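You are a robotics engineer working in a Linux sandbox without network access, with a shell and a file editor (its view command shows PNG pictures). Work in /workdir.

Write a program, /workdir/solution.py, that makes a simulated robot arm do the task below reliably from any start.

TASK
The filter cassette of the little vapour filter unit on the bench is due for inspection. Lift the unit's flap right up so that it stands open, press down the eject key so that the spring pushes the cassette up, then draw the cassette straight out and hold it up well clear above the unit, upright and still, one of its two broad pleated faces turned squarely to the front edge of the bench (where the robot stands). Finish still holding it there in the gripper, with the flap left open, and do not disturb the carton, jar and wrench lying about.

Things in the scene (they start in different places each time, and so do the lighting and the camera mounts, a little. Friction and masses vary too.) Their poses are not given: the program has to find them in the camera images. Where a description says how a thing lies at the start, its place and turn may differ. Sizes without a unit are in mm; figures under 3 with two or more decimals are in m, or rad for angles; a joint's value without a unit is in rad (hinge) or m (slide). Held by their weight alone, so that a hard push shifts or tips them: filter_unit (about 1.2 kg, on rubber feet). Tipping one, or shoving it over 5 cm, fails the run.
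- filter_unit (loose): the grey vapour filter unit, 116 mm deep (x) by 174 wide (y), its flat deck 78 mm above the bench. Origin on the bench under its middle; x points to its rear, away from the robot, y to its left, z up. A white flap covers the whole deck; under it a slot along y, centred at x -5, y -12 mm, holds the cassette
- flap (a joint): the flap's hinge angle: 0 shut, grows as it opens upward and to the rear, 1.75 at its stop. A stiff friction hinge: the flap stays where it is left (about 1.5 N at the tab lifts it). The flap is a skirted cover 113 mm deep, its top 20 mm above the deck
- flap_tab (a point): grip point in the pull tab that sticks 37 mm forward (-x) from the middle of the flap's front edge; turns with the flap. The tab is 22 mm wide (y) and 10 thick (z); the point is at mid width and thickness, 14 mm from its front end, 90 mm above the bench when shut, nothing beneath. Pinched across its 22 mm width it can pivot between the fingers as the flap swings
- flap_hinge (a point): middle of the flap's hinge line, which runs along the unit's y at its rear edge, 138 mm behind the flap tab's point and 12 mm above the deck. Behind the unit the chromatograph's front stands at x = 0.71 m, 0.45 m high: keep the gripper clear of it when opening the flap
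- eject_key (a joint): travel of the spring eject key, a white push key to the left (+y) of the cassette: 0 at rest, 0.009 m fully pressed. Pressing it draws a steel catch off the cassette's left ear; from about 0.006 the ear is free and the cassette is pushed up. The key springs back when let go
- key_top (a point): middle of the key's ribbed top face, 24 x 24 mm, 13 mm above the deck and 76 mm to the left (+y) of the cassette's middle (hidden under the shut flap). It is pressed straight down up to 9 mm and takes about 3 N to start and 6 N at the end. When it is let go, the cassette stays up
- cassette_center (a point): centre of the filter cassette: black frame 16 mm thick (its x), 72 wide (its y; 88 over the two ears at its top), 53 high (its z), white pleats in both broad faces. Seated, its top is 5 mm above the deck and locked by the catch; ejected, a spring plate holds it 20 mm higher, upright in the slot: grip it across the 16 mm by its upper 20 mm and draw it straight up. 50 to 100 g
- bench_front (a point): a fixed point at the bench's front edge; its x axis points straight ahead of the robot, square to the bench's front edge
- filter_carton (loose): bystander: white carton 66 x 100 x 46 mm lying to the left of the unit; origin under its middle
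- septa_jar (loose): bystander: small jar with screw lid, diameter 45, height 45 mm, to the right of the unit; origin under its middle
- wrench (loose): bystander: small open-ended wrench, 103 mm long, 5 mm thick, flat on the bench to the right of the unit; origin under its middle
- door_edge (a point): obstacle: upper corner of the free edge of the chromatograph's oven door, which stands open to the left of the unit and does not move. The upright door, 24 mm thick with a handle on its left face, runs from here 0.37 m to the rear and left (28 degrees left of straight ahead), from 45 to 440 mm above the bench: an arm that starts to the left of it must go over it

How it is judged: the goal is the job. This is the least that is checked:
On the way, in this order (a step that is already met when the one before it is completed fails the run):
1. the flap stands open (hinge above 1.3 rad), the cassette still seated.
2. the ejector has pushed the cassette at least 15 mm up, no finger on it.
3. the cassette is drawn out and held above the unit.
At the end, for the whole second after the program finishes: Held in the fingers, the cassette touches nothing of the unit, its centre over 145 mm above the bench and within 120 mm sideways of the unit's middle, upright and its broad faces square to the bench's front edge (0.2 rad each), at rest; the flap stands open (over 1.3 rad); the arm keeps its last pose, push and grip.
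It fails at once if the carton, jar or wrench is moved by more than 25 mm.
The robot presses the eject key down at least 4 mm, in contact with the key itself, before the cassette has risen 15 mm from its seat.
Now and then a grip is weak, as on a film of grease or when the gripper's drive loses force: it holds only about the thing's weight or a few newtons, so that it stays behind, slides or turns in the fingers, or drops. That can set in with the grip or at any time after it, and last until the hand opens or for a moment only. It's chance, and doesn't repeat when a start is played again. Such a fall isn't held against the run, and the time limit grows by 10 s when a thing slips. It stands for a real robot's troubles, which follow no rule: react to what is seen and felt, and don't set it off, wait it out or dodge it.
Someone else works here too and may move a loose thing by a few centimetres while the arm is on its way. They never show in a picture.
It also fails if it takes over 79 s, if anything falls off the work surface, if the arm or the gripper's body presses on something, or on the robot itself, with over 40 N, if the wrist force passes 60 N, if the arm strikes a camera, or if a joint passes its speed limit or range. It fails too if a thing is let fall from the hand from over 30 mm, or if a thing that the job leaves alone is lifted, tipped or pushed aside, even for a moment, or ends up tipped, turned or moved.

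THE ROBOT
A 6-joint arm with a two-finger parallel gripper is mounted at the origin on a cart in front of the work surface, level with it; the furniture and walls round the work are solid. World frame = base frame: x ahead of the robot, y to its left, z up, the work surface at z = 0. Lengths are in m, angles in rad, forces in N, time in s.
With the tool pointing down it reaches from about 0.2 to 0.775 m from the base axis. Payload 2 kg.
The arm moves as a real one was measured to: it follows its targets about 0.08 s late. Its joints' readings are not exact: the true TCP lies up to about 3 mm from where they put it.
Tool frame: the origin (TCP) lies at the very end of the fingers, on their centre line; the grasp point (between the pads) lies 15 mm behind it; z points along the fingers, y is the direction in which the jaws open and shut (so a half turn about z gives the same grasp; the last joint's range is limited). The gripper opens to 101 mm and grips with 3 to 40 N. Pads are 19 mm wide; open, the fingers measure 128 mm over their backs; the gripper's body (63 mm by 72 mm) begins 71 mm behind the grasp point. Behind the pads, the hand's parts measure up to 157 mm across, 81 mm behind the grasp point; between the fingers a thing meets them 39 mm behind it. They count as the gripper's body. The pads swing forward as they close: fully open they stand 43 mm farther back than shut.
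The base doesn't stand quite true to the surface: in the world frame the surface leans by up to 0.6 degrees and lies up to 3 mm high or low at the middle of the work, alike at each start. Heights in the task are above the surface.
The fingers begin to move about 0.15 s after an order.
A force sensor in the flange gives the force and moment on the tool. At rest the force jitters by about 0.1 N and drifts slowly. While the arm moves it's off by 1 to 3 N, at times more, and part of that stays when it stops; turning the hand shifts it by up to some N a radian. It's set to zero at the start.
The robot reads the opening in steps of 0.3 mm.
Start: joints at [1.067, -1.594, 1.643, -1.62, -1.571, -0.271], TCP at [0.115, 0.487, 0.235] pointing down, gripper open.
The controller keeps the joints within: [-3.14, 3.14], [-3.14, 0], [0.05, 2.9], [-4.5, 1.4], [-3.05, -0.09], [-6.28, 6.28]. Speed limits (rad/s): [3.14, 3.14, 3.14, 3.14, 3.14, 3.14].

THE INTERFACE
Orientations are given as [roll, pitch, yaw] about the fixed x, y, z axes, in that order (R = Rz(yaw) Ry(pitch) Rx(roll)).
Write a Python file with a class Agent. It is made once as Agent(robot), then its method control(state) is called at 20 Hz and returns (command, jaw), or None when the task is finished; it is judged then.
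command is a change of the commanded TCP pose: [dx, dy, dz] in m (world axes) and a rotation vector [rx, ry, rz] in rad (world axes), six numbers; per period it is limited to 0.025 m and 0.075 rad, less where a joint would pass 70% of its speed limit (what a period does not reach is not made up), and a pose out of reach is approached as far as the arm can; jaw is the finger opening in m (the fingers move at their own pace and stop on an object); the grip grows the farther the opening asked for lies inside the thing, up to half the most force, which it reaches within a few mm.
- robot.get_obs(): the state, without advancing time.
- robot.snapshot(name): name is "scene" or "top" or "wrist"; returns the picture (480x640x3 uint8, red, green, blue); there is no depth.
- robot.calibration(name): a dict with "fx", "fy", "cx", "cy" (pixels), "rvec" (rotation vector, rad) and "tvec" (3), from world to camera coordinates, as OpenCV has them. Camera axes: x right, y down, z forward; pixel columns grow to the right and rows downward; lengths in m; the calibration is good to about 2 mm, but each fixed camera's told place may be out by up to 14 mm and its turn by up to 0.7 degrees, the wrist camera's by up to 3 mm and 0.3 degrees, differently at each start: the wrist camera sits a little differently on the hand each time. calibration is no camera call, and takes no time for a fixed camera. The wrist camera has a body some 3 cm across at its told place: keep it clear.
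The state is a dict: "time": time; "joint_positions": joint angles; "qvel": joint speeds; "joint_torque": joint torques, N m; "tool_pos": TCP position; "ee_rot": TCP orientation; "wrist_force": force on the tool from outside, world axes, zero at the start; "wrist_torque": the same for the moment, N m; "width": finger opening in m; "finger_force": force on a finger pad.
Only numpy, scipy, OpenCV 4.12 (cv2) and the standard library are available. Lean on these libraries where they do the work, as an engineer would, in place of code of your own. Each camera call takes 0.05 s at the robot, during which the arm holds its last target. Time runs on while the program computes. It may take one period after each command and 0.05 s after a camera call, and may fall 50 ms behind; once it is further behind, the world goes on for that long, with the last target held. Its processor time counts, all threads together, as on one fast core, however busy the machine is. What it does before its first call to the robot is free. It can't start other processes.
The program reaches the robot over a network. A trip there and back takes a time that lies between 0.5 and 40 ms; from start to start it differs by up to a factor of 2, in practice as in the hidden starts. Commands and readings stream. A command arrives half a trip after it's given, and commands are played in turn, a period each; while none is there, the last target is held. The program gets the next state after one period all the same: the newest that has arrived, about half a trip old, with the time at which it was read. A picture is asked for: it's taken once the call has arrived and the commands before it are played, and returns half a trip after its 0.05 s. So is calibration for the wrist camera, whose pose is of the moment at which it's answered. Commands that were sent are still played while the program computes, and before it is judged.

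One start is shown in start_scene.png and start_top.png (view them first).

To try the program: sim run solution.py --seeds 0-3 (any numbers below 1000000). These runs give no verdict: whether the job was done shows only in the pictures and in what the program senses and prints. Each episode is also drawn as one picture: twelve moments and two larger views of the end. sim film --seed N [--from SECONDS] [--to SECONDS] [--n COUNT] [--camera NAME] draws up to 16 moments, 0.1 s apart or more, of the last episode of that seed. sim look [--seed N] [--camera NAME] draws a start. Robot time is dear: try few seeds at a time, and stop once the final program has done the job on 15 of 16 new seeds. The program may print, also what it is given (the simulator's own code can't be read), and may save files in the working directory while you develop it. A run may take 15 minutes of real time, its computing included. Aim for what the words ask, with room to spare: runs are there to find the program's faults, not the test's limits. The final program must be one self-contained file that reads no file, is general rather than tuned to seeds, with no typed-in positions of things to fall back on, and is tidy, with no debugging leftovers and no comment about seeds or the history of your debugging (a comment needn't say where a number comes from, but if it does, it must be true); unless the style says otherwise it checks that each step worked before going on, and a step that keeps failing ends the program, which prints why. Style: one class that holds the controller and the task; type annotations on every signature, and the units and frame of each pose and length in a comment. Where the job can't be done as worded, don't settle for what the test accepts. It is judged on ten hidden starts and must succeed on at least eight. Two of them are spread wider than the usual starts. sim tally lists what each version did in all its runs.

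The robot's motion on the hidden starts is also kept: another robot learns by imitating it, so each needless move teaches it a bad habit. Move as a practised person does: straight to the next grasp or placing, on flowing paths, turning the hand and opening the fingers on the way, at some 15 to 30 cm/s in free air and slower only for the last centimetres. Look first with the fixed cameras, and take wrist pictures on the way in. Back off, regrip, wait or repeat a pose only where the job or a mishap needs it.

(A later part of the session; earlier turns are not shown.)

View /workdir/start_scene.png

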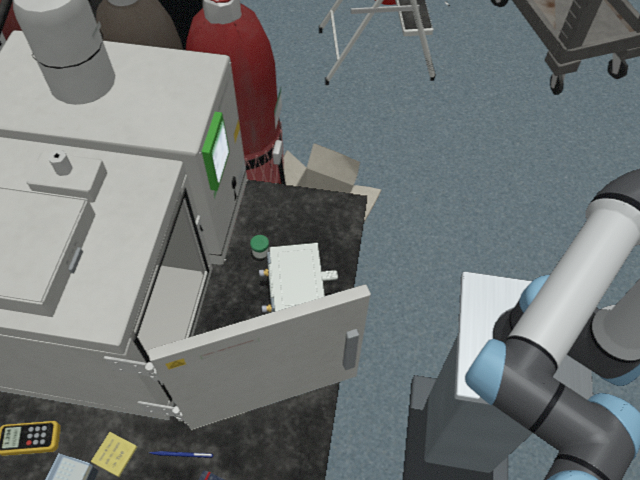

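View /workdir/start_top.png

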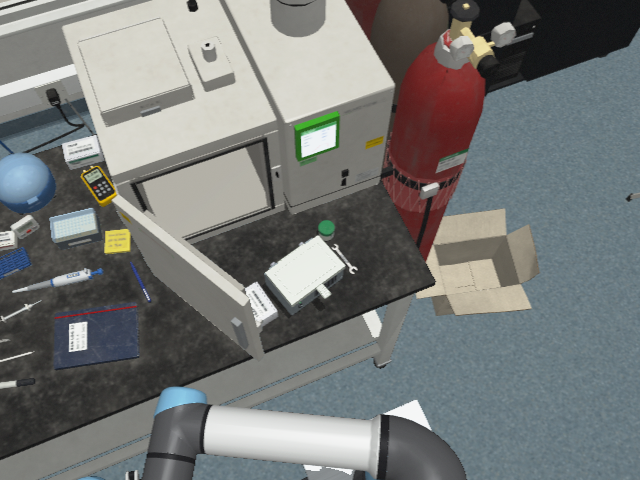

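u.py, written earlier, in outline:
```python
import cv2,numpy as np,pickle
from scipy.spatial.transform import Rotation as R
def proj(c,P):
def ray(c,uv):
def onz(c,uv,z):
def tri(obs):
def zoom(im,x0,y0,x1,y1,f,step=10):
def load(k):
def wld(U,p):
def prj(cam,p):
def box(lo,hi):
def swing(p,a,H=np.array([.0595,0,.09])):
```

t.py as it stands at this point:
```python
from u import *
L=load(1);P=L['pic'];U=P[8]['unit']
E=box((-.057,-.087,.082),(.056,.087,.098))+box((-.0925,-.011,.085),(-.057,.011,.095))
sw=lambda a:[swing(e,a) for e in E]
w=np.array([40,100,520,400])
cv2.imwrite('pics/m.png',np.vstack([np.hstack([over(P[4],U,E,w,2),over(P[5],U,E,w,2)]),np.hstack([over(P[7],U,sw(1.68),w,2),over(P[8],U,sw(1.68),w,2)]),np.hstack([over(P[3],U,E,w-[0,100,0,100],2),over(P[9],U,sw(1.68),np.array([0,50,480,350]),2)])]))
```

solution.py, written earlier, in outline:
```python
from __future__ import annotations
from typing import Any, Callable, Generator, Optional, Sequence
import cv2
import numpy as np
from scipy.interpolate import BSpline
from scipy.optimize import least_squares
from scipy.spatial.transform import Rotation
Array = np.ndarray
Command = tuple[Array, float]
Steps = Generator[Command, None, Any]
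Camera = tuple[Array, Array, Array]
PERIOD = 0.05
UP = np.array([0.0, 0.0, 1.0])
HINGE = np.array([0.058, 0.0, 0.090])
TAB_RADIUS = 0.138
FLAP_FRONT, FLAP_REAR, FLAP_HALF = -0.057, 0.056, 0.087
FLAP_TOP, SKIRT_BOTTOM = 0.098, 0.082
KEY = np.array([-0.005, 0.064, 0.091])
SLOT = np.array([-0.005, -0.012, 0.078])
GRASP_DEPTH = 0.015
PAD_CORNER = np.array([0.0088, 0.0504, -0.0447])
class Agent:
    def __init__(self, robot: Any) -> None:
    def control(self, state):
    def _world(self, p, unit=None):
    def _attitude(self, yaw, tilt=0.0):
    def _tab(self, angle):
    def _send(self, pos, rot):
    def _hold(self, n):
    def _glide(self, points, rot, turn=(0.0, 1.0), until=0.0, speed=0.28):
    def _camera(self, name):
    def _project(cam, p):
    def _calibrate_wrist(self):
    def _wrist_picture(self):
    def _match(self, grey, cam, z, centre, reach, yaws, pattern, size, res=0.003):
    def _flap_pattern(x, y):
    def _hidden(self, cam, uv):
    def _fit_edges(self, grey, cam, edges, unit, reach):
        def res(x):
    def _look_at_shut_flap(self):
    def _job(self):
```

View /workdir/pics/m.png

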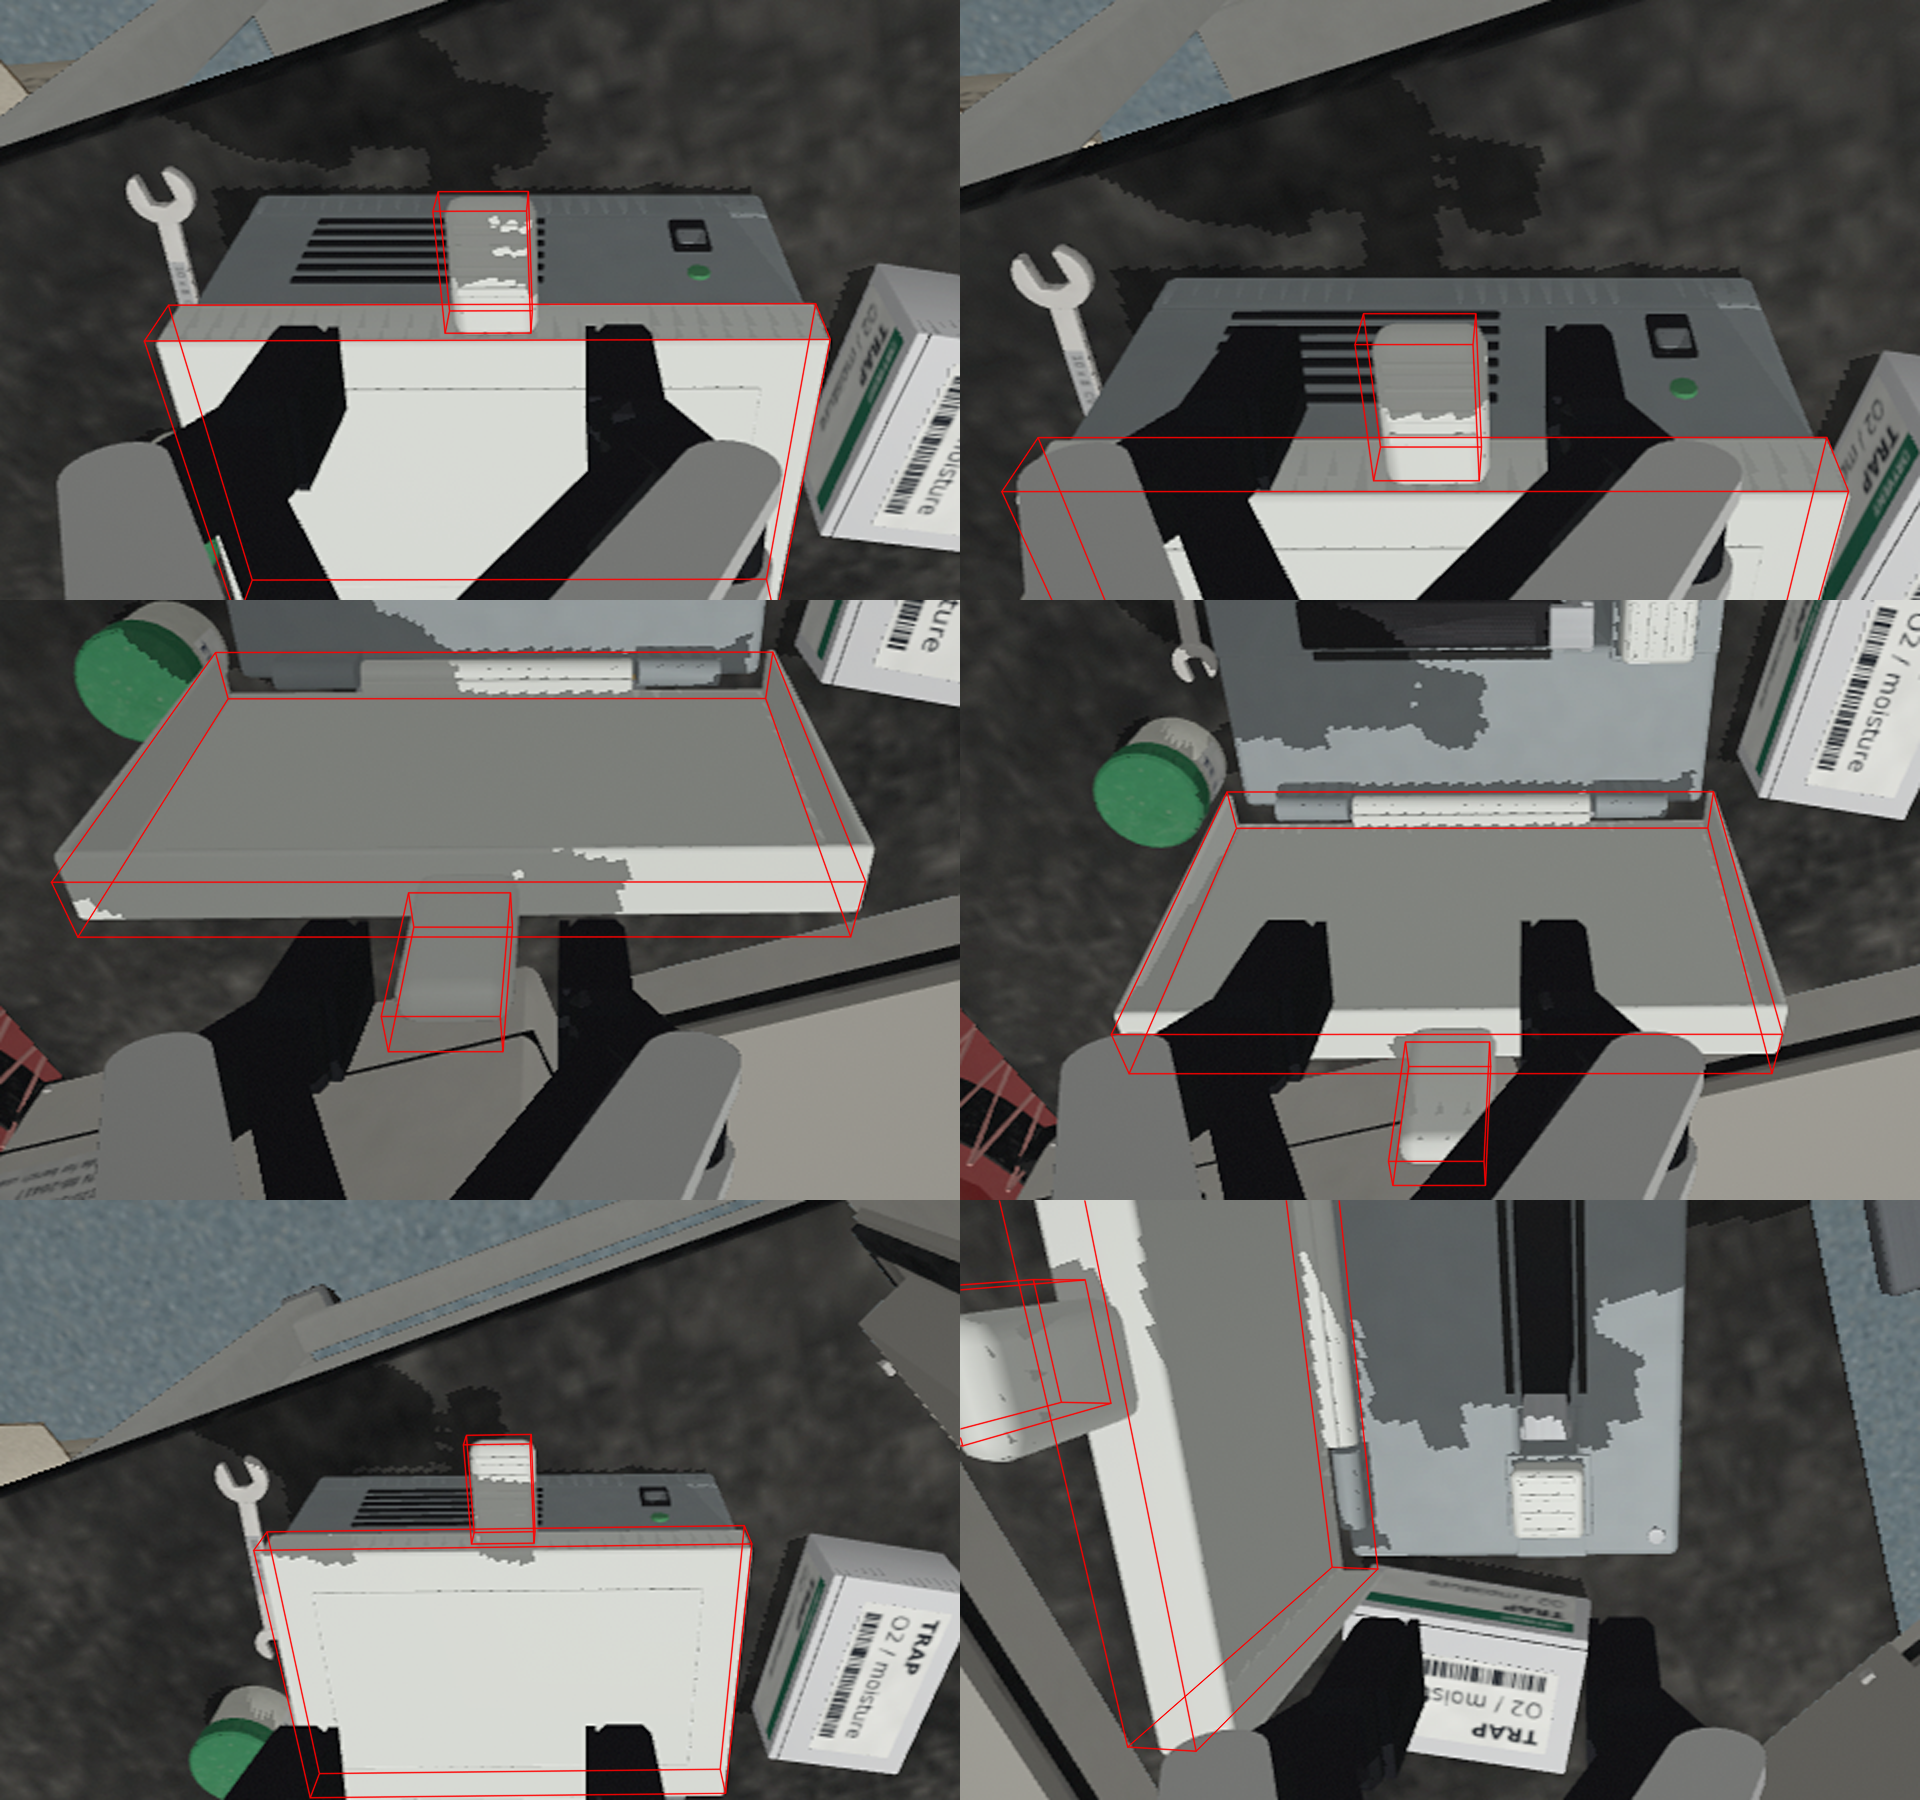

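```bash
cd /workdir; cat > t.py <<'E'
from u import *
L=load(1);K,Rm,Cm=L['mount']
def pl(uv):
    r=np.c_[uv,np.ones(len(uv))]@np.linalg.inv(K).T@Rm;return (Cm+r*((.010-Cm[0])/r[:,0])[:,None])[:,1:]*1000
print('50',pl([(180,262),(152,300),(120,320),(80,323),(68,340),(78,420),(360,262),(372,300),(400,322),(420,324),(432,345),(424,400),(212,303),(185,347),(333,335),(257,410),(213,410)]))
print('0',pl([(243,255),(228,291),(203,308),(165,315),(138,410),(304,258),(304,291),(322,308),(344,318),(345,410)]))
import solution as S
regs,c=pickle.load(open('d/regs.pkl','rb'))
Rc=R.from_rotvec(c['rvec']).as_matrix();cam=(np.array([[c['fx'],0,c['cx']],[0,c['fy'],c['cy']],[0,0,1]]),Rc,-Rc.T@c['tvec'])
def door(x,y):
    strip=(x>0)&(x<.2)&(abs(y)<.012)
    return strip,(x>-.03)&(x<.2)&(abs(y)<.028)&~strip
out=[]
for im in regs:
    sc,p=S.Agent._match(None,im.min(2),cam,.44,np.array([.45,.15]),.25,[np.radians(28)],door,.21,.004);out.append(np.r_[sc,p[:2]])
out=np.array(out);print(np.sort(out,0)[[0,1,2,5,40,-6,-3,-2,-1]])
E
python3 t.py
```

```text
50 [[-36.0954 -11.4213]
 [-36.1165 -42.1285]
 [-41.4577 -54.6211]
 [-52.9371 -56.3221]
 [-51.7557 -65.2993]
 [-32.9513 -96.0264]
 [ 35.7649 -11.4962]
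 [ 37.5519 -42.1827]
 [ 44.7881 -55.8158]
 [ 50.6847 -56.9437]
 [ 51.9057 -67.7825]
 [ 45.1184 -89.7401]
 [-15.5372 -44.1511]
 [-17.2426 -68.6981]
 [ 24.1694 -62.8165]
 [  6.3393 -92.9733]
 [ -3.7062 -92.971 ]]
0 [[-12.1396  -4.4566]
 [-11.9496 -35.8054]
 [-17.6838 -47.3855]
 [-28.5457 -51.6921]
 [-20.8337 -92.967 ]
 [ 13.2434  -7.5414]
 [ 14.5094 -35.8265]
 [ 20.8554 -47.4119]
 [ 27.7391 -53.5032]
 [ 26.4242 -92.9779]]
[[ 47.4173   0.326    0.122 ]
 [ 56.0225   0.338    0.134 ]
 [ 66.7795   0.35     0.134 ]
 [ 71.1321   0.366    0.146 ]
 [ 89.3776   0.386    0.158 ]
 [107.6785   0.394    0.166 ]
 [110.8704   0.394    0.166 ]
 [113.8882   0.394    0.166 ]
 [115.7891   0.394    0.17  ]]
```

```bash
cd /workdir; cat > solution.py <<'E'
"""Open the vapour filter unit's flap, eject its cassette and hold the cassette up.

Lengths are in m, angles in rad, forces in N, times in s, picture coordinates in pixels.
World frame: the robot's base; x ahead, y left, z up, bench at z = 0.
Unit frame: on the bench under the filter unit's middle; x to its rear, y to its left, z up.
Tool frame: at the fingers' end (TCP); z along the fingers, y across the jaws, x to the camera.
"""
from __future__ import annotations

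from typing import Any, Callable, Generator, Optional, Sequence

import cv2
import numpy as np
from scipy.interpolate import BSpline
from scipy.optimize import least_squares
from scipy.spatial.transform import Rotation

Array = np.ndarray
Command = tuple[Array, float]  # pose change (m and rad, world axes), finger opening (m)
Steps = Generator[Command, None, Any]  # a motion: one command per period
Camera = tuple[Array, Array, Array]  # intrinsics (px), rotation into the camera, its centre (m)
Pattern = Callable[[Array, Array], tuple[Array, Array]]  # x, y (m) -> light mask, dark mask

PERIOD = 0.05  # s
EXPOSURE = 0.05  # s from the taking of a picture to the state that follows it
UP = np.array([0.0, 0.0, 1.0])
ATTEMPTS = 4

# The filter unit (m, unit frame, flap shut).
HINGE = np.array([0.0595, 0.0, 0.090])
TAB_RADIUS, TAB_WIDTH = 0.138, 0.022
TAB_END, TAB_TOP = -0.0925, 0.095
FLAP_FRONT, FLAP_REAR, FLAP_HALF = -0.057, 0.056, 0.087
FLAP_TOP, FLAP_BOTTOM = 0.098, 0.0805
DECK_FRONT, DECK_REAR, DECK_HALF = -0.050, 0.060, 0.0865
SLOT = np.array([-0.005, -0.012, 0.078])  # middle of the slot's mouth, in the deck's plane
RAIL_HALF_SPAN, RAIL_HALF_LENGTH = 0.0135, 0.040  # the two black rails beside the slot
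KEY = np.array([-0.005, 0.064, 0.091])
KEY_HALF = 0.012
EJECTED_TOP = 0.103
# The cassette (m).
CASSETTE_THICK, CASSETTE_WIDE, CASSETTE_EARS, CASSETTE_HIGH = 0.016, 0.072, 0.088, 0.053
# Flap angles (rad): where the hand takes the tab, and the least that leaves room for the hand.
FLAP_GOAL, FLAP_ENOUGH = 1.72, 1.56
# Obstacles (m and rad, world frame).
DOOR_TOP, DOOR_LENGTH, DOOR_HEADING = 0.44, 0.37, np.radians(28.0)
CHROMATOGRAPH_X = 0.71

# The hand (m, tool frame).
GRASP_DEPTH = 0.017  # TCP beyond the middle of the pads when they are some 20 mm apart
PAD_CORNER = np.array([0.0088, 0.0504, -0.0447])  # inner tip corner of a fully open pad
# Finger openings (m). The tab is pinched lightly: a firm pinch resists its pivoting so much
# that the unit tips over backwards.
JAW_AROUND_TAB, JAW_ON_TAB = 0.046, 0.0214
JAW_AROUND_CASSETTE, JAW_ON_CASSETTE = 0.032, 0.008
GRIP_OVERLAP = 0.020  # m from the cassette's top down to the TCP
HOLD_HEIGHT = 0.185  # m, the cassette's centre above the bench at the end


class Agent:
    """Controller and task. The task is a generator that yields one command per period."""

    def __init__(self, robot: Any) -> None:
        cv2.setNumThreads(1)
        self.robot = robot
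        self.state: dict[str, Any] = robot.get_obs()
        self.pos = np.array(self.state["tool_pos"])  # commanded TCP (m, world)
        self.rot = Rotation.from_euler("xyz", self.state["ee_rot"])  # commanded, tool to world
        self.vel = np.zeros(3)  # commanded TCP velocity (m/s, world)
        self.jaw = float(self.state["width"])  # commanded opening (m)
        self.mount: Camera  # wrist camera in the tool frame
        self.unit = np.zeros(4)  # the unit's x, y, z (m) and yaw (rad), world frame
        self.door = np.zeros(2)  # x, y of the door's free edge (m, world)
        self.flap = 0.0  # hinge angle (rad)
        self.steps = self._job()

    def control(self, state: dict[str, Any]) -> Optional[Command]:
        self.state = state
        try:
            return next(self.steps, None)
        except RuntimeError as reason:
            print(f"Gave up at {state['time']:.1f} s: {reason}")
            return None

    # ---------------------------------------------------------------- the task

    def _job(self) -> Steps:
        self._survey()
        self._calibrate_wrist_camera()
        yield from self._cross_door()
        yield from self._open_flap()
        yield from self._eject()
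        yield from self._take_cassette()
        print(f"Done at {self.state['time']:.1f} s")

    def _cross_door(self) -> Steps:
        """Arch over the oven door, turning the hand, until it is coming down on the tab."""
        grip, rot = self._tab_grip(0.0)
        height = DOOR_TOP + 0.055
        away = grip[:2] - self.door
        beyond = self.door + away * max(1.0, 0.15 / np.linalg.norm(away))
        rise = self.pos[:2] + 0.3 * (self.door - self.pos[:2])
        self.jaw = JAW_AROUND_TAB
        path = [np.r_[rise, height], np.r_[beyond, height], grip + 0.12 * UP, grip]
        yield from self._glide(path, rot, turn=(0.0, 0.75), until=0.23)

    def _open_flap(self) -> Steps:
        for _ in range(ATTEMPTS + 1):
            if self.flap == 0.0:
                reached = yield from self._descend_on_tab()
            else:
                reached = yield from self._return_to_tab()
            if reached and (yield from self._close(JAW_ON_TAB, TAB_WIDTH)):
                yield from self._swing_flap()
            yield from self._open(JAW_AROUND_TAB)
            self.flap = self._flap_angle(*self._wrist_picture())
            if self.flap >= FLAP_ENOUGH:
                return
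            print(f"The flap stands at {self.flap:.2f} rad: taking the tab again")
            if self.flap < 0.04:
                self.flap = 0.0
                yield from self._glide([self.pos + 0.10 * UP], self.rot, guarded=False)
        raise RuntimeError("the flap would not open")

    def _descend_on_tab(self) -> Steps:
        """Come down on the shut flap's tab, correcting the aim from pictures on the way."""
        for until in (0.11, 0.045, 0.0):
            if not self._locate_shut_flap(*self._wrist_picture()):
                yield from self._search_from_above(self._locate_shut_flap)
            grip, rot = self._tab_grip(0.0)
            above = grip + 0.6 * (self.pos[2] - grip[2]) * UP
            if not (yield from self._glide([above, grip], rot, turn=(0.0, 0.5), until=until)):
                return False
        return True

    def _return_to_tab(self) -> Steps:
        """Follow the tab's circle, a little outside it, back to where the flap was left."""
        offset = self._to_unit(self.pos - self.rot.apply(GRASP_DEPTH * UP)) - HINGE
        angles = np.linspace(np.arctan2(offset[2], -offset[0]), self.flap, 4)[1:-1]
        grip, rot = self._tab_grip(self.flap)
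        path = [self._tab_grip(angle, 0.005)[0] for angle in angles] + [grip]
        return (yield from self._glide(path, rot, speed=0.15))

    def _swing_flap(self) -> Steps:
        """Carry the tab round the hinge, yielding along the flap and along the hinge line."""
        start = self.flap
        give = np.zeros(2)  # m, outward along the flap and along the unit's y
        count = int(14 + 16 * (FLAP_GOAL - start))
        for share in np.linspace(0.0, 1.0, count + 1)[1:]:
            if self.state["finger_force"] < 0.3:
                print("The tab slipped out of the fingers")
                return
            angle = start + (FLAP_GOAL - start) * share**2 * (3.0 - 2.0 * share)
            axes = self._to_world([[-np.cos(angle), 0, np.sin(angle)], [0, 1, 0]]) - self.unit[:3]
            # A pull of 1 N along the flap keeps the unit from being rocked onto its rear feet.
            force = axes @ (self.state["wrist_force"] - self.tare) + [1.0, 0.0]
            give = np.clip(give + 2e-5 * force, -0.004, 0.004)
            grip, rot = self._tab_grip(angle)
            yield self._send(grip + give @ axes, rot)
        print("give", give)

    def _eject(self) -> Steps:
        """Back off the tab, turn the jaws across the cassette and press the key."""
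        self.jaw = JAW_AROUND_TAB
        key = self._to_world(KEY)
        back = self._to_world([0.0, 0.005, self.pos[2] - self.unit[2] + 0.004])
        yield from self._glide([back, key + 0.10 * UP, key], self._deck_attitude(),
                               turn=(0.10, 0.78), until=0.06, jaw_at=(0.25, 0.0))
        for attempt in range(ATTEMPTS):
            if not self._locate_deck(*self._wrist_picture()):
                yield from self._search_from_above(self._locate_deck)
            key = self._to_world(KEY)
            above = key + 0.5 * (self.pos[2] - key[2]) * UP
            if (yield from self._glide([above, key + 0.003 * UP], self._deck_attitude(),
                                       turn=(0.0, 0.5), end_speed=0.025)):
                yield from self._press_key(0.0077 + 0.0007 * attempt)
                if self._cassette_is_up(*self._wrist_picture()):
                    return
            print("The cassette has not come up: pressing again")
            yield from self._glide([self.pos + 0.04 * UP], self.rot, guarded=False)
        raise RuntimeError("the key does not eject the cassette")

    def _press_key(self, travel: float) -> Steps:
        """Feel for the key, then push it down by `travel` (m), just short of its stop."""
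        tare = self.state["wrist_force"][2]
        top = self._to_world(KEY)[2]  # m, world
        touched = False
        while self.pos[2] > top - travel + 1e-6:
            push = self.state["wrist_force"][2] - tare
            if push > 10.0:
                break
            if push > 1.8 and not touched:
                touched, top = True, self.state["tool_pos"][2] + 0.0004
            step = np.clip(self.pos[2] - (top - travel), 0.0, 0.0011)
            yield self._send(self.pos - step * UP, self.rot)
        print("key", (top - self._to_world(KEY)[2]) * 1000, touched)
        yield from self._hold(5)

    def _take_cassette(self) -> Steps:
        grip = self._cassette_grip()
        self.jaw = JAW_AROUND_CASSETTE
        path = [self.pos + 0.045 * UP, grip + 0.045 * UP, grip]
        yield from self._glide(path, self.rot, until=0.035, guarded=False)
        self._locate_deck(*self._wrist_picture())
        grip = self._cassette_grip()
        yield from self._glide([grip + 0.02 * UP, grip], self._deck_attitude())
        yield from self._close(JAW_ON_CASSETTE, CASSETTE_THICK)
        self._wrist_picture()
        hold = grip + (HOLD_HEIGHT - EJECTED_TOP + CASSETTE_HIGH / 2) * UP
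        yield from self._glide([hold], self.rot, speed=0.1, until=0.07)
        self._wrist_picture()
        yield from self._glide([hold], self._attitude(np.pi / 2), speed=0.15)
        yield from self._hold(4)
        self._wrist_picture()
        self.robot.snapshot("scene")

    def _search_from_above(self, locate: Callable[[Array, Camera], bool]) -> Steps:
        """The unit is not where it was expected: rise for a wider view."""
        for _ in range(2):
            print("Lost sight of the unit: rising for a wider view")
            height = min(self.pos[2] + 0.08, DOOR_TOP)
            yield from self._glide([np.r_[self.pos[:2], height]], self.rot, guarded=False)
            if locate(*self._wrist_picture()):
                return
        raise RuntimeError("the wrist camera cannot find the unit")

    # ---------------------------------------------------------------- poses

    def _to_world(self, points: Any, unit: Optional[Array] = None) -> Array:
        """Points (m) from the unit frame to the world frame."""
        unit = self.unit if unit is None else unit
        c, s = np.cos(unit[3]), np.sin(unit[3])
        return np.asarray(points) @ np.array([[c, s, 0], [-s, c, 0], [0, 0, 1]]) + unit[:3]

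    def _to_unit(self, point: Array) -> Array:
        """A point (m) from the world frame to the unit frame."""
        return Rotation.from_euler("z", -self.unit[3]).apply(point - self.unit[:3])

    @staticmethod
    def _swung(points: Any, angle: float) -> Array:
        """Where points of the shut flap (m, unit frame) are at a hinge angle (rad)."""
        return Rotation.from_euler("y", angle).apply(np.asarray(points) - HINGE) + HINGE

    @staticmethod
    def _attitude(heading: float, tilt: float = 0.0) -> Rotation:
        """Fingers down and tilted (rad) towards `heading` (rad, world), the camera behind."""
        return Rotation.from_euler("ZY", [heading, np.pi - tilt])

    def _deck_attitude(self) -> Rotation:
        """Jaws across the cassette; the camera on the right, away from the door."""
        return self._attitude(self.unit[3] + np.pi / 2)

    def _cassette_grip(self) -> Array:
        """TCP (m, world) that grips the ejected cassette."""
        return self._to_world([SLOT[0], SLOT[1], EJECTED_TOP - GRIP_OVERLAP])

    def _tab_grip(self, angle: float, outward: float = 0.0) -> tuple[Array, Rotation]:
        """Tool pose (world) that pinches the tab at a hinge angle, `outward` m further out.

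        The hand leans back from the chromatograph, the more the nearer the open flap comes to
        it. While the flap is low it leans only as far as keeps camera and wrist off the door.
        """
        room = CHROMATOGRAPH_X - self._to_world(HINGE)[0]
        tilt_open = float(np.clip(0.2 + 4.0 * (0.08 - room), 0.2, 0.45))
        shut = HINGE - [TAB_RADIUS, 0.0, 0.0]
        along = np.array([np.cos(DOOR_HEADING), np.sin(DOOR_HEADING)])
        for tilt_shut in np.arange(tilt_open, -0.3, -0.05):
            parts = np.array([self.mount[2], [0.0, 0.0, -0.35]])  # camera, wrist (m, tool)
            lever = self._attitude(0.0, tilt_shut).apply(parts + GRASP_DEPTH * UP)
            offset = self._to_world(shut + lever)[:, :2] - self.door
            nearest = np.outer(np.clip(offset @ along, 0.0, DOOR_LENGTH), along)
            if np.all(np.linalg.norm(offset - nearest, axis=1) > [0.07, 0.10]):
                break
        rot = self._attitude(self.unit[3], np.interp(angle, [0.3, 1.4], [tilt_shut, tilt_open]))
        tab = self._to_world(self._swung(shut - [outward, 0.0, 0.0], angle))
        return tab + rot.apply(GRASP_DEPTH * UP), rot

    # ---------------------------------------------------------------- motion

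    def _send(self, pos: Array, rot: Rotation) -> Command:
        """The command that takes the commanded pose to `pos` (m, world) and `rot`."""
        step, turn = pos - self.pos, (rot * self.rot.inv()).as_rotvec()
        self.pos, self.rot, self.vel = np.array(pos), rot, step / PERIOD
        return np.r_[step, turn], self.jaw

    def _hold(self, periods: int) -> Steps:
        for _ in range(periods):
            yield self._send(self.pos, self.rot)

    def _open(self, jaw: float) -> Steps:
        """Open the fingers towards `jaw` (m) until they are well off what they held."""
        self.jaw = jaw
        for _ in range(12):
            if self.state["width"] > jaw - 0.012:
                return
            yield from self._hold(1)

    def _close(self, jaw: float, thickness: float) -> Steps:
        """Close to `jaw` (m); true if the fingers then press on something that thick (m)."""
        self.jaw = jaw
        yield from self._hold(3)
        self.tare = np.array(self.state["wrist_force"])
        for _ in range(14):
            yield from self._hold(1)
            if self.state["finger_force"] > 1.0 and abs(self.state["width"] - thickness) < 0.002:
                yield from self._hold(1)
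                return True
        return False

    def _glide(self, points: Sequence[Array], rot: Rotation, turn: tuple[float, float] = (0.0, 1.0),
               speed: float = 0.28, end_speed: float = 0.0, until: float = 0.0,
               jaw_at: Optional[tuple[float, float]] = None, guarded: bool = True) -> Steps:
        """Flow along a spline that the `points` (m, world) steer and that ends at the last.

        The hand turns to `rot` between the shares `turn` of the way; from the share `jaw_at[0]`
        the opening is `jaw_at[1]` (m). With `until` (m) it returns that far before the end,
        still moving, and the next glide takes over its velocity. False if it ran into something.
        """
        curve, arc = self._spline(points)
        way = arc / arc[-1]
        ramp = np.clip(np.minimum(way - turn[0], turn[1] - way) / (0.15 * np.ptp(turn)), 0.0, 1.0)
        turned = np.cumsum(ramp) / ramp.sum()
        rot0, rotvec = self.rot, (rot * self.rot.inv()).as_rotvec()
        times = self._timing(curve, arc, np.linalg.norm(rotvec) * turned, speed, end_speed)
        baseline = np.array(self.state["wrist_force"])
        for time in np.arange(PERIOD, times[-1] + PERIOD, PERIOD):
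            *pos, share, done = (np.interp(time, times, row) for row in (*curve.T, turned, arc))
            if jaw_at is not None and done >= jaw_at[0] * arc[-1]:
                self.jaw = jaw_at[1]
            yield self._send(np.array(pos), Rotation.from_rotvec(share * rotvec) * rot0)
            # The sensor's offset wanders as the hand turns; a contact rises much faster.
            force = self.state["wrist_force"] - baseline
            baseline += np.clip(force, -0.4, 0.4)
            heading = self.vel / (np.linalg.norm(self.vel) + 1e-9)
            if guarded and -force @ heading > 9.0:
                print(f"Ran into something at {self.state['time']:.1f} s")
                yield from self._recoil(heading)
                return False
            if arc[-1] - done < until:
                return True
        self.vel = self.vel if end_speed else np.zeros(3)
        return True

    def _recoil(self, heading: Array) -> Steps:
        """Take the target back to just short of where the hand stands (`heading`: world)."""
        target = self.state["tool_pos"] - 0.005 * heading
        while (gap := np.linalg.norm(target - self.pos)) > 1e-6:
            yield self._send(self.pos + (target - self.pos) * min(1.0, 0.024 / gap), self.rot)
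        yield from self._hold(3)

    def _spline(self, points: Sequence[Array]) -> tuple[Array, Array]:
        """Evenly spaced points (m, world) of a path that sets off along the present velocity,
        and the distance (m) along it of each."""
        lead = [self.pos]
        speed = np.linalg.norm(self.vel)
        if speed > 0.03:
            length = min(0.15 * speed, 0.4 * np.linalg.norm(points[0] - self.pos))
            lead.append(self.pos + self.vel * length / speed)
        control = np.array([*lead, *points])
        degree = min(2, len(control) - 1)
        knots = np.pad(np.linspace(0.0, 1.0, len(control) - degree + 1), degree, mode="edge")
        curve = BSpline(knots, control, degree)(np.linspace(0.0, 1.0, 1000))
        arc = np.r_[0.0, np.cumsum(np.linalg.norm(np.diff(curve, axis=0), axis=1) + 1e-9)]
        even = np.linspace(0.0, arc[-1], 200)
        return np.column_stack([np.interp(even, arc, row) for row in curve.T]), even

    def _timing(self, curve: Array, arc: Array, turned: Array, speed: float,
                end_speed: float) -> Array:
        """Time (s) at each point of a path, slow in bends, in fast turns and near its end."""
        step = arc[1]
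        bend = np.linalg.norm(np.gradient(np.gradient(curve, step, axis=0), step, axis=0), axis=1)
        limit = np.minimum.reduce([
            np.full_like(arc, speed),
            0.03 + 3.0 * (arc[-1] - arc),
            np.sqrt(0.9 / (bend + 1e-6)),  # 0.9 m/s^2 sideways
            1.35 / (np.gradient(turned, step) + 1e-6),  # 1.35 rad/s
        ])
        limit[0], limit[-1] = np.linalg.norm(self.vel), end_speed
        gain = 2.0 * 0.7 * arc  # 0.7 m/s^2 along the path
        squared = np.minimum.accumulate(limit**2 - gain) + gain
        squared = np.minimum.accumulate((squared + gain)[::-1])[::-1] - gain
        profile = np.sqrt(np.maximum(squared, 0.0))
        return np.r_[0.0, np.cumsum(2.0 * step / (profile[1:] + profile[:-1]))]

    # ---------------------------------------------------------------- cameras

    def _camera(self, name: str) -> Camera:
        """A camera as it is told, in the world frame."""
        c = self.robot.calibration(name)
        intrinsics = np.array([[c["fx"], 0, c["cx"]], [0, c["fy"], c["cy"]], [0, 0, 1]])
        rotation = Rotation.from_rotvec(c["rvec"]).as_matrix()
        return intrinsics, rotation, -rotation.T @ c["tvec"]

    @staticmethod
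    def _project(camera: Camera, points: Array) -> Array:
        """Pixels of points (m) given in the same frame as the camera."""
        rays = (points - camera[2]) @ (camera[0] @ camera[1]).T
        return rays[..., :2] / rays[..., 2:]

    @staticmethod
    def _sample(picture: Array, pixels: Array) -> Array:
        """Brightness at a two-dimensional array of pixels."""
        return cv2.remap(picture, pixels.astype(np.float32), None, cv2.INTER_LINEAR,
                         borderMode=cv2.BORDER_REPLICATE)

    def _snapshot(self, name: str) -> Array:
        """A picture's weakest colour channel: high only where things are white or light grey."""
        red, green, blue = cv2.split(self.robot.snapshot(name))
        return cv2.min(cv2.min(red, green), blue).astype(np.float32)

    def _calibrate_wrist_camera(self) -> None:
        """Correct the camera's told place on the hand by where it sees the open pads' tips."""
        intrinsics, rotation, centre = self._camera("wrist")
        tool = self.rot.as_matrix()
        self.mount = told = (intrinsics, rotation @ tool, tool.T @ (centre - self.pos))
        picture = self._snapshot("wrist").astype(np.uint8)
        corners = PAD_CORNER * [[1, -1, 1], [1, 1, 1]]  # m, tool frame
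        seen = []
        for side, (u, v) in zip((-1, 1), self._project(told, corners).astype(int)):
            window = picture[v - 20:v + 21, u - 20:u + 21]
            dark = cv2.threshold(window, 0, 1, cv2.THRESH_BINARY_INV | cv2.THRESH_OTSU)[1]
            rows, columns = np.nonzero(cv2.morphologyEx(dark, cv2.MORPH_OPEN, np.ones((3, 3))))
            if len(rows) == 0:
                return
            tip = np.argmin(side * columns + rows)
            seen.append([u + columns[tip] - 20 - side / 2, v + rows[tip] - 20.5])
        fit = least_squares(lambda shift: (self._project(told, corners - shift) - seen).ravel(),
                            np.zeros(3), x_scale=1e-3)
        print("mount", (fit.x * 1000).round(1), fit.fun.round(1))
        if np.abs(fit.x).max() < 0.005 and np.abs(fit.fun).max() < 2.0:
            self.mount = (intrinsics, told[1], told[2] + fit.x)

    def _wrist_picture(self) -> tuple[Array, Camera]:
        """A wrist picture, and the camera (world frame) at the moment at which it was taken."""
        before = self.robot.get_obs()
        picture = self._snapshot("wrist")
        after = self.robot.get_obs()
        share = 1.0 - EXPOSURE / max(after["time"] - before["time"], EXPOSURE)
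        rot0, rot1 = (Rotation.from_euler("xyz", state["ee_rot"]) for state in (before, after))
        tool = (Rotation.from_rotvec(share * (rot1 * rot0.inv()).as_rotvec()) * rot0).as_matrix()
        pos = before["tool_pos"] + share * (after["tool_pos"] - before["tool_pos"])
        intrinsics, rotation, centre = self.mount
        return picture, (intrinsics, rotation @ tool.T, pos + tool @ centre)

    def _in_view(self, pixels: Array) -> Array:
        """Which pixels lie in the wrist picture and are not covered by the hand."""
        intrinsics, rotation, centre = self.mount
        rays = (pixels - intrinsics[:2, 2]) / intrinsics[0, 0] @ rotation[:2] + rotation[2]
        # y and z (m, tool frame) where each ray passes the fingers' side that faces the camera.
        length = (0.010 - centre[0]) / np.minimum(rays[..., 0], -1e-6)
        y, z = centre[1] + length * rays[..., 1], centre[2] + length * rays[..., 2]
        half = self.state["width"] / 2
        hand = (z < 0.002) & (np.abs(y) < half + np.interp(-z, [0.034, 0.050], [0.015, 0.031]))
        gap = (y > 0.010 - half) & (y < half - 0.002) & (z > -0.06)
        framed = np.all((pixels > 4) & (pixels < [635, 405]), axis=-1)
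        return framed & (gap | ~hand)

    # ---------------------------------------------------------------- finding things

    @staticmethod
    def _flap_pattern(x: Array, y: Array) -> tuple[Array, Array]:
        """The shut flap with its tab, light against its surround (m, unit frame)."""
        outside = np.minimum(np.maximum(np.abs(x) - FLAP_REAR, np.abs(y) - FLAP_HALF),
                             np.maximum(np.abs(x + 0.069) - 0.024, np.abs(y) - TAB_WIDTH / 2))
        return (outside < 0) & (outside > -0.012), (outside > 0) & (outside < 0.012)

    @staticmethod
    def _deck_pattern(x: Array, y: Array) -> tuple[Array, Array]:
        """The grey deck against the black slot and the dark bench (m, unit frame)."""
        slot = np.maximum(np.abs(x - SLOT[0]) - RAIL_HALF_SPAN,
                          np.abs(y - SLOT[1]) - RAIL_HALF_LENGTH)
        rim = np.maximum(DECK_FRONT - x, np.abs(y) - DECK_HALF)
        light = (slot > 0) & (slot < 0.012) | (rim < 0) & (rim > -0.009)
        dark = (slot < 0) | (rim > 0) & (rim < 0.009)
        return light & (x < DECK_REAR - 0.015), dark & (x < DECK_REAR - 0.015)

    @staticmethod
    def _door_pattern(x: Array, y: Array) -> tuple[Array, Array]:
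        """The door's light top face near its free edge (m; x along the door from that edge)."""
        top = (x > 0) & (x < 0.2) & (np.abs(y) < 0.012)
        return top, (x > -0.03) & (x < 0.2) & (np.abs(y) < 0.028) & ~top

    def _match(self, picture: Array, camera: Camera, pattern: Pattern, radius: float,
               centre: Array, reach: float, yaws: Array, masked: bool) -> tuple[float, Array]:
        """Best contrast and x, y (m), yaw (rad) in the world of a level pattern of that `radius`
        (m), up to `reach` (m) from `centre` (m, world). `masked` leaves out the hand."""
        cell = 0.003 if masked else 0.004  # m
        inner, outer = int(radius / cell), int((radius + reach) / cell)
        x, y = np.meshgrid(*[np.arange(-outer, outer + 1) * cell] * 2)
        pixels = self._project(camera, centre + np.dstack([x, y, 0 * x]))
        plan = self._sample(picture, pixels)
        seen = self._in_view(pixels).astype(np.float32) if masked else np.ones_like(plan)
        x, y = np.meshgrid(*[np.arange(-inner, inner + 1) * cell] * 2)
        best = (-np.inf, np.zeros(3))
        for yaw in yaws:
            c, s = np.cos(yaw), np.sin(yaw)
            light, dark = (mask.astype(np.float32) / np.float32(mask.sum())
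                           for mask in pattern(c * x + s * y, c * y - s * x))
            contrast = cv2.matchTemplate(plan * seen, light - dark, cv2.TM_CCORR)
            if masked:  # Hidden cells count as a middling grey.
                contrast += plan[seen > 0].mean() * cv2.matchTemplate(1 - seen, light - dark, cv2.TM_CCORR)
            _, score, _, at = cv2.minMaxLoc(contrast)
            if score > best[0]:
                best = (score, np.r_[centre[:2] + (np.array(at) - outer + inner) * cell, yaw])
        return best

    def _fit_edges(self, picture: Array, camera: Camera, edges: Sequence[Any], unit: Array,
                   reach: int) -> tuple[Array, float]:
        """Refine a pose of the unit on edges (m, unit frame; light on their left, seen from above)
        sought within `reach` pixels. Also gives the share of the edges in view that agree."""
        points, ahead = [], []
        for start, end in np.array(edges):
            count = max(4, int(np.linalg.norm(end - start) / 0.004))
            points.append(start + np.outer((np.arange(count) + 0.5) / count, end - start))
            ahead.append(points[-1] + 0.01 * (end - start))
        points = np.vstack(points)
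        pixels = self._project(camera, self._to_world(points, unit))
        tangent = self._project(camera, self._to_world(np.vstack(ahead), unit)) - pixels
        normal = tangent[:, ::-1] * [-1, 1] / np.linalg.norm(tangent, axis=1, keepdims=True)
        offsets = np.arange(-reach - 1, reach + 1.1, 0.5)
        profile = self._sample(picture, pixels[:, None] + offsets[:, None] * normal[:, None])
        drop = np.maximum(profile[:, :-4] - profile[:, 4:], 0.0)
        peak = np.abs(np.arange(drop.shape[1]) - drop.argmax(axis=1)[:, None]) <= 3
        found = np.average(np.tile(offsets[2:-2], (len(drop), 1)), 1, peak * drop**2 + 1e-9)
        visible = self._in_view(pixels)
        used = visible & (drop.max(axis=1) > 8.0)
        if used.sum() < 20:
            return unit, 0.0

        def misfit(pose: Array) -> Array:
            moved = self._project(camera, self._to_world(points[used], pose)) - pixels[used]
            error = np.sum(moved * normal[used], axis=1) - found[used]
            return np.r_[error, np.full(8, (pose[2] - self.unit[2]) / 0.002)]

        fit = least_squares(misfit, unit, loss="soft_l1", f_scale=0.5, xtol=1e-5, ftol=1e-3,
                            x_scale=[1e-3, 1e-3, 1e-3, 1e-2])
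        return fit.x, np.sum(np.abs(fit.fun[:-8]) < 1.3) / visible.sum()

    def _locate(self, picture: Array, camera: Camera, pattern: Pattern, height: float,
                edges: Sequence[Any]) -> bool:
        """Update the unit's pose from a wrist picture: near the last one if the edges agree with
        that, else wherever the pattern (lying `height` m above the bench) has been moved to."""

        def refine(unit: Array) -> tuple[Array, float]:
            for reach in (8, 3):
                unit, agreement = self._fit_edges(picture, camera, edges, unit, reach)
            return unit, agreement

        unit, agreement = refine(self.unit)
        if agreement < 0.75:
            yaws = self.unit[3] + 0.06 * np.arange(-5, 6)
            _, (x, y, yaw) = self._match(picture, camera, pattern, 0.125,
                                         self.unit[:3] + height * UP, 0.07, yaws, True)
            unit, agreement = max((unit, agreement), refine(np.array([x, y, self.unit[2], yaw])),
                                  key=lambda result: result[1])
        print("look", round(self.state["time"], 2), (unit * 1000).round(1), round(agreement, 2))
        if agreement < 0.45:
            return False
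        self.unit = unit
        return True

    def _survey(self) -> None:
        """Find the unit and the door in the top camera's picture of the bench."""
        picture, camera = self._snapshot("top"), self._camera("top")
        middle = np.array([CHROMATOGRAPH_X - 0.3, 0.0, 0.0])  # m, world: where the search centres
        contrast, (x, y, yaw) = self._match(picture, camera, self._flap_pattern, 0.125,
                                            middle + FLAP_TOP * UP, 0.3,
                                            0.08 * np.arange(-9, 10), False)
        if contrast < 35.0:
            raise RuntimeError("the top camera shows no filter unit")
        self.unit = np.array([x, y, 0.0, yaw])
        contrast, door = self._match(picture, camera, self._door_pattern, 0.21,
                                     np.array([x - 0.1, y + 0.25, DOOR_TOP]), 0.2,
                                     np.array([DOOR_HEADING]), False)
        if contrast < 15.0:
            raise RuntimeError("the top camera shows no oven door")
        self.door = door[:2]
        print("top", self.unit, self.door, contrast)

    def _locate_shut_flap(self, picture: Array, camera: Camera) -> bool:
        front, rear, half, tab = FLAP_FRONT, FLAP_REAR, FLAP_HALF, TAB_WIDTH / 2
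        corners = [(front, -half), (rear, -half), (rear, half), (front, half)]
        edges = [((*a, FLAP_TOP), (*b, FLAP_TOP)) for a, b in zip(corners, corners[1:])]
        for z in (FLAP_TOP, FLAP_BOTTOM):
            edges += [((front, half, z), (front, 0.016, z)), ((front, -0.016, z), (front, -half, z))]
        near, far, z = TAB_END + 0.004, front - 0.010, TAB_TOP - 0.002
        edges += [((near, -tab, z), (far, -tab, z)), ((far, tab, z), (near, tab, z))]
        return self._locate(picture, camera, self._flap_pattern, FLAP_TOP, edges)

    def _locate_deck(self, picture: Array, camera: Camera) -> bool:
        front, rear, half, z = DECK_FRONT, DECK_REAR - 0.015, DECK_HALF, SLOT[2]
        corners = [(rear, half, z), (front, half, z), (front, -half, z), (rear, -half, z)]
        edges = list(zip(corners, corners[1:]))
        for side in (-1, 1):
            rail = SLOT + [side * RAIL_HALF_SPAN, 0.0, 0.0]
            length = np.array([0.0, side * RAIL_HALF_LENGTH, 0.0])
            edges.append((rail + length, rail - length))
        key = KEY + KEY_HALF * np.array([[1, -1, 0], [1, 1, 0], [-1, 1, 0]])
        edges += list(zip(key, key[1:]))
        return self._locate(picture, camera, self._deck_pattern, z, edges)

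    def _flap_angle(self, picture: Array, camera: Camera) -> float:
        """The hinge angle (rad) at which the flap's outline stands out best in a wrist picture."""
        box = [(x, y, z) for x in (FLAP_FRONT, FLAP_REAR) for y in (-FLAP_HALF, FLAP_HALF)
               for z in (FLAP_BOTTOM, FLAP_TOP)]
        angles = np.arange(0.0, 1.77, 0.02)
        scores = []
        for angle in angles:
            corners = self._project(camera, self._to_world(self._swung(box, angle)))
            hull = cv2.convexHull(corners.astype(np.float32))[:, 0]
            sides = np.roll(hull, -1, axis=0) - hull
            lengths = np.linalg.norm(sides, axis=1, keepdims=True)
            inward = (sides[:, ::-1] * [-1, 1] / lengths)[:, None]
            pixels = hull[:, None] + np.linspace(0.03, 0.97, 20)[:, None] * sides[:, None]
            step = (self._sample(picture, pixels + 4 * inward)
                    - self._sample(picture, pixels - 4 * inward))
            weights = self._in_view(pixels) * np.sqrt(lengths)
            scores.append(np.sum(np.clip(step, -10, 40) * weights) / (weights.sum() + 100.0))
        smooth = np.convolve(np.pad(scores, 1, mode="edge"), [0.25, 0.5, 0.25], "valid")
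        print("flap", angles[np.argmax(smooth)], np.sort(smooth)[[-1, -10]].round(1))
        return float(angles[np.argmax(smooth)])

    def _cassette_is_up(self, picture: Array, camera: Camera) -> bool:
        """Seen from the key, the ejected cassette's black left ear hides the steel catch."""
        self._locate_deck(picture, camera)
        ear = np.array([[SLOT[0] + x, SLOT[1] + CASSETTE_EARS / 2 - y, EJECTED_TOP]
                        for x in (-0.003, 0.0, 0.003) for y in (0.003, 0.004, 0.005)])
        patches = np.array([ear, ear - [0.0, 0.025, 0.0], ear - [0.025, 0.0, 0.025]])
        ear, black, deck = np.median(
            self._sample(picture, self._project(camera, self._to_world(patches))), axis=1)
        print("ear", ear, black, deck)
        return bool(ear < 0.6 * black + 0.4 * deck)
E
cat > replay.py <<'E'
from u import *
import solution as S, time
class Rob:
    def get_obs(s): return s.o
def agent(L,p):
    r=Rob();r.o=p['a'];a=S.Agent(r);a.mount=L['mount'];a.unit=p['unit'].copy();return a
def pc(p): return p['img'].min(2).astype('f4'),p['cam']
E
cat > t.py <<'E'
from replay import *
L=load(1);P=L['pic']
def T(f,*a):
    t=time.process_time();r=f(*a);print('   ',r,round(time.process_time()-t,3))
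U=None
for i in (2,3,4,5):
    a=agent(L,P[i])
    if U is not None:a.unit=U
    T(a._locate_shut_flap,*pc(P[i]));U=a.unit.copy()
    a.unit+=[.03,-.03,0,.15];T(a._locate_shut_flap,*pc(P[i]))
for i in (4,5,6,7,8,9):
    a=agent(L,P[i]);a.unit=U;T(a._flap_angle,*pc(P[i]))
for i in (8,9,10,13,14):
    a=agent(L,P[i]);a.unit=U.copy();T(a._locate_deck,*pc(P[i]))
    a.unit+=[.03,-.03,0,.15];T(a._locate_deck,*pc(P[i]))
for i in (13,14):
    a=agent(L,P[i]);a.unit=U.copy();T(a._cassette_is_up,*pc(P[i]))
L=load(0);P=L['pic'];a=agent(L,P[6]);a.unit=U;T(a._flap_angle,*pc(P[6]))
E
python3 t.py
```

```text
look 3.22 [ 521.9   -1.1    0.4 -311.8] 0.72
    True 0.039
look 3.22 [ 521.8   -1.1    0.5 -311.7] 0.72
    True 0.036
look 3.67 [ 520.5   -0.9    2.9 -311.5] 0.65
    True 0.032
look 3.67 [ 520.5   -0.9    3.1 -309.9] 0.72
    True 0.036
look 4.13 [ 522.4   -0.1   -1.7 -308.6] 0.89
    True 0.008
look 4.13 [ 517.7   -1.4   -1.4 -360.4] 0.43
    False 0.028
look 4.8 [ 524.8    0.7   -1.7 -299.9] 0.94
    True 0.008
look 4.8 [ 502.4    6.6    0.4 -341. ] 0.16
    False 0.029
flap 0.0 [25.7  7.3]
    0.0 0.011
flap 0.0 [22.2  4.9]
    0.0 0.01
flap 1.6 [22.7 10.4]
    1.6 0.01
flap 1.6 [22.2 10. ]
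    1.6 0.01
flap 1.58 [26.5 18.5]
    1.58 0.01
flap 0.44 [24.3 17.9]
    0.44 0.01
look 9.23 [ 519.8   -0.8    0.8 -301.1] 0.92
    True 0.007
look 9.23 [ 519.6   -0.7    1.1 -303.3] 0.84
    True 0.034
look 11.09 [ 520.1    1.9   -1.3 -300.9] 0.99
    True 0.007
look 11.09 [ 520.1    1.8   -0.9 -301.2] 0.99
    True 0.035
look 12.15 [ 520.1    2.1   -1.5 -295.2] 0.98
    True 0.008
look 12.15 [ 519.7    1.6   -0.4 -302.2] 0.97
    True 0.026
look 13.28 [ 519.3    1.2    0.5 -304.1] 1.0
    True 0.033
look 13.28 [ 519.3    1.     0.8 -304.4] 1.0
    True 0.03
look 14.63 [ 523.2    2.6   -1.3 -271.2] 0.33
    False 0.034
look 14.63 [ 554.8  -29.3   -1.7 -149.9] 0.0
    False 0.03
look 13.28 [ 519.3    1.2    0.5 -304.1] 1.0
ear 133.23438 31.416016 180.71875
    False 0.037
look 14.63 [ 523.2    2.6   -1.3 -271.2] 0.33
ear 32.560547 34.05078 119.36328
    True 0.037
flap 1.24 [18.8  4.4]
    1.24 0.011
```

```bash
cd /workdir; cat > t.py <<'E'
from replay import *
from scipy.optimize import least_squares
L=load(1);P=L['pic'];F=pickle.load(open('d/fly0.pkl','rb'));W=[dict(img=p[1],a=p[4],b=p[5]) for p in F['pic'] if p[0]=='wrist']
pics=W[:6]+P[2:6]
K,Rm,Cm=L['mount']
def cam(p,dt,dr=np.zeros(3)):
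    a,b=p['a'],p['b'];f=1-dt/(b['time']-a['time']);Rt=R.from_euler('xyz',a['ee_rot']).as_matrix()
    pos=a['tool_pos']+f*(b['tool_pos']-a['tool_pos']);Rr=R.from_rotvec(dr).as_matrix()
    tip=np.array([0,0,-.045]);return K,Rm@Rr.T@Rt.T,pos+Rt@(tip+Rr@(Cm-tip))
def edges(d):
    front,rear,half,bot,fb,tab=d;zt=.098;z=.093
    return [((front+.004,-half,zt),(rear-.004,-half,zt)),((rear,-half,zt),(rear,half,zt)),((rear-.004,half,zt),(front+.004,half,zt)),((front,half,zt),(front,.016,zt)),((front,-.016,zt),(front,-half,zt)),((fb,half-.004,bot),(fb,.016,bot)),((fb,-.016,bot),(fb,-half+.004,bot)),((-.088,-tab,z),(-.067,-tab,z)),((-.067,tab,z),(-.088,tab,z))]
def pts(d): return np.array([np.array(a)+np.outer(np.linspace(.05,.95,15),np.subtract(b,a)) for a,b in edges(d)])
x0=np.r_[.5217,0,0,-.307,.056,.087,.082,.011,.05,0,0,0]
def un(x): return x[:4],[-.057,x[4],x[5],x[6],-.057,x[7]],x[8],x[9:12]
for reach in (5,3,2):
  obs=[];U,d,dt,dr=un(x0)
  for p in pics:
    a=agent(L,dict(p,unit=U));c=cam(p,dt,dr);uv=prj(c,wld(U,pts(d)));t=uv[:,-1]-uv[:,0];n=t[:,::-1]*[-1,1]/np.linalg.norm(t,axis=1,keepdims=True)
    n=np.repeat(n,15,0);uv=uv.reshape(-1,2);o=np.arange(-reach-1,reach+1.1,.5);pr=a._sample(p['img'].min(2).astype('f4'),uv[:,None]+o[:,None]*n[:,None]);dp=np.maximum(pr[:,:-4]-pr[:,4:],0)
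    w=(abs(np.arange(dp.shape[1])-dp.argmax(1)[:,None])<=3)*dp**2+1e-9;f=(w*o[2:-2]).sum(1)/w.sum(1);obs.append((uv+f[:,None]*n,n,a._in_view(uv)&(dp.max(1)>10)))
  def res(x,full=False):
    U,d,dt,dr=un(x);r=[((prj(cam(p,dt,dr),wld(U,pts(d))).reshape(-1,2)-T)*n).sum(1) for p,(T,n,ok) in zip(pics,obs)]
    return r if full else np.concatenate([a[o[2]] for a,o in zip(r,obs)]+[x[9:]/.003])
  x0=least_squares(res,x0,loss='soft_l1',f_scale=.4,x_scale=1e-3).x;print(x0*1000)
for p,r,o in zip(pics,res(x0,True),obs): print(round(p['b']['time']-p['a']['time'],4),round((p['b']['tool_pos'][2]-p['a']['tool_pos'][2])*1000,1),np.ma.median(np.ma.array(r,mask=~o[2]).reshape(9,15),axis=1).filled(np.nan).round(1))
E
python3 t.py
```

```text
[ 522.2589    0.0272   -0.7545 -320.416    59.2944   87.0092   81.4744   11.0939   53.7278   -4.604     1.055     7.5719]
[ 522.5705   -0.1427   -1.0671 -320.8329   59.4135   87.0609   81.4501   11.12     53.8583   -4.3954    0.334     8.701 ]
[ 522.6243   -0.0432   -1.0989 -319.593    59.3888   87.0481   81.4829   11.1213   53.4002   -4.6864    0.2743    7.7115]
0.0583 -12.2 [-0.  -0.3 -0.1  0.1  0.3 -0.1  0.   0.4 -0.2]
0.0584 -13.3 [-0.3 -0.1  0.   0.1  0.2  0.  -0.5  0.3 -0.1]
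0.0667 0.0 [-0.2  0.6  0.3 -0.2  0.  -0.2 -0.1  0.1 -0.2]
0.0583 -8.7 [-0.9 -0.2  0.2 -0.1  0.1 -0.1  0.1  0.  -0.1]
0.0584 0.0 [-1.4  nan  0.5 -0.1  0.4 -0.1  0.3 -0.1 -0. ]
0.0667 0.0 [-1.4  nan  0.4 -0.1  0.4 -0.1  0.3 -0.1 -0. ]
0.0583 -15.5 [-0.3 -0.2 -0.   0.   nan -0.1 -0.3  0.3 -0.1]
0.0583 -15.5 [-0.4 -0.4 -0.1  0.2  0.4  0.2  0.3  0.  -0.1]
0.0667 -10.5 [-0.7  nan  0.9 -1.1 -0.5 -1.  -0.5  0.2 -0.1]
0.0583 -0.9 [ nan  nan -0.4  0.3  nan  0.2  1.  -0.  -0.1]
```

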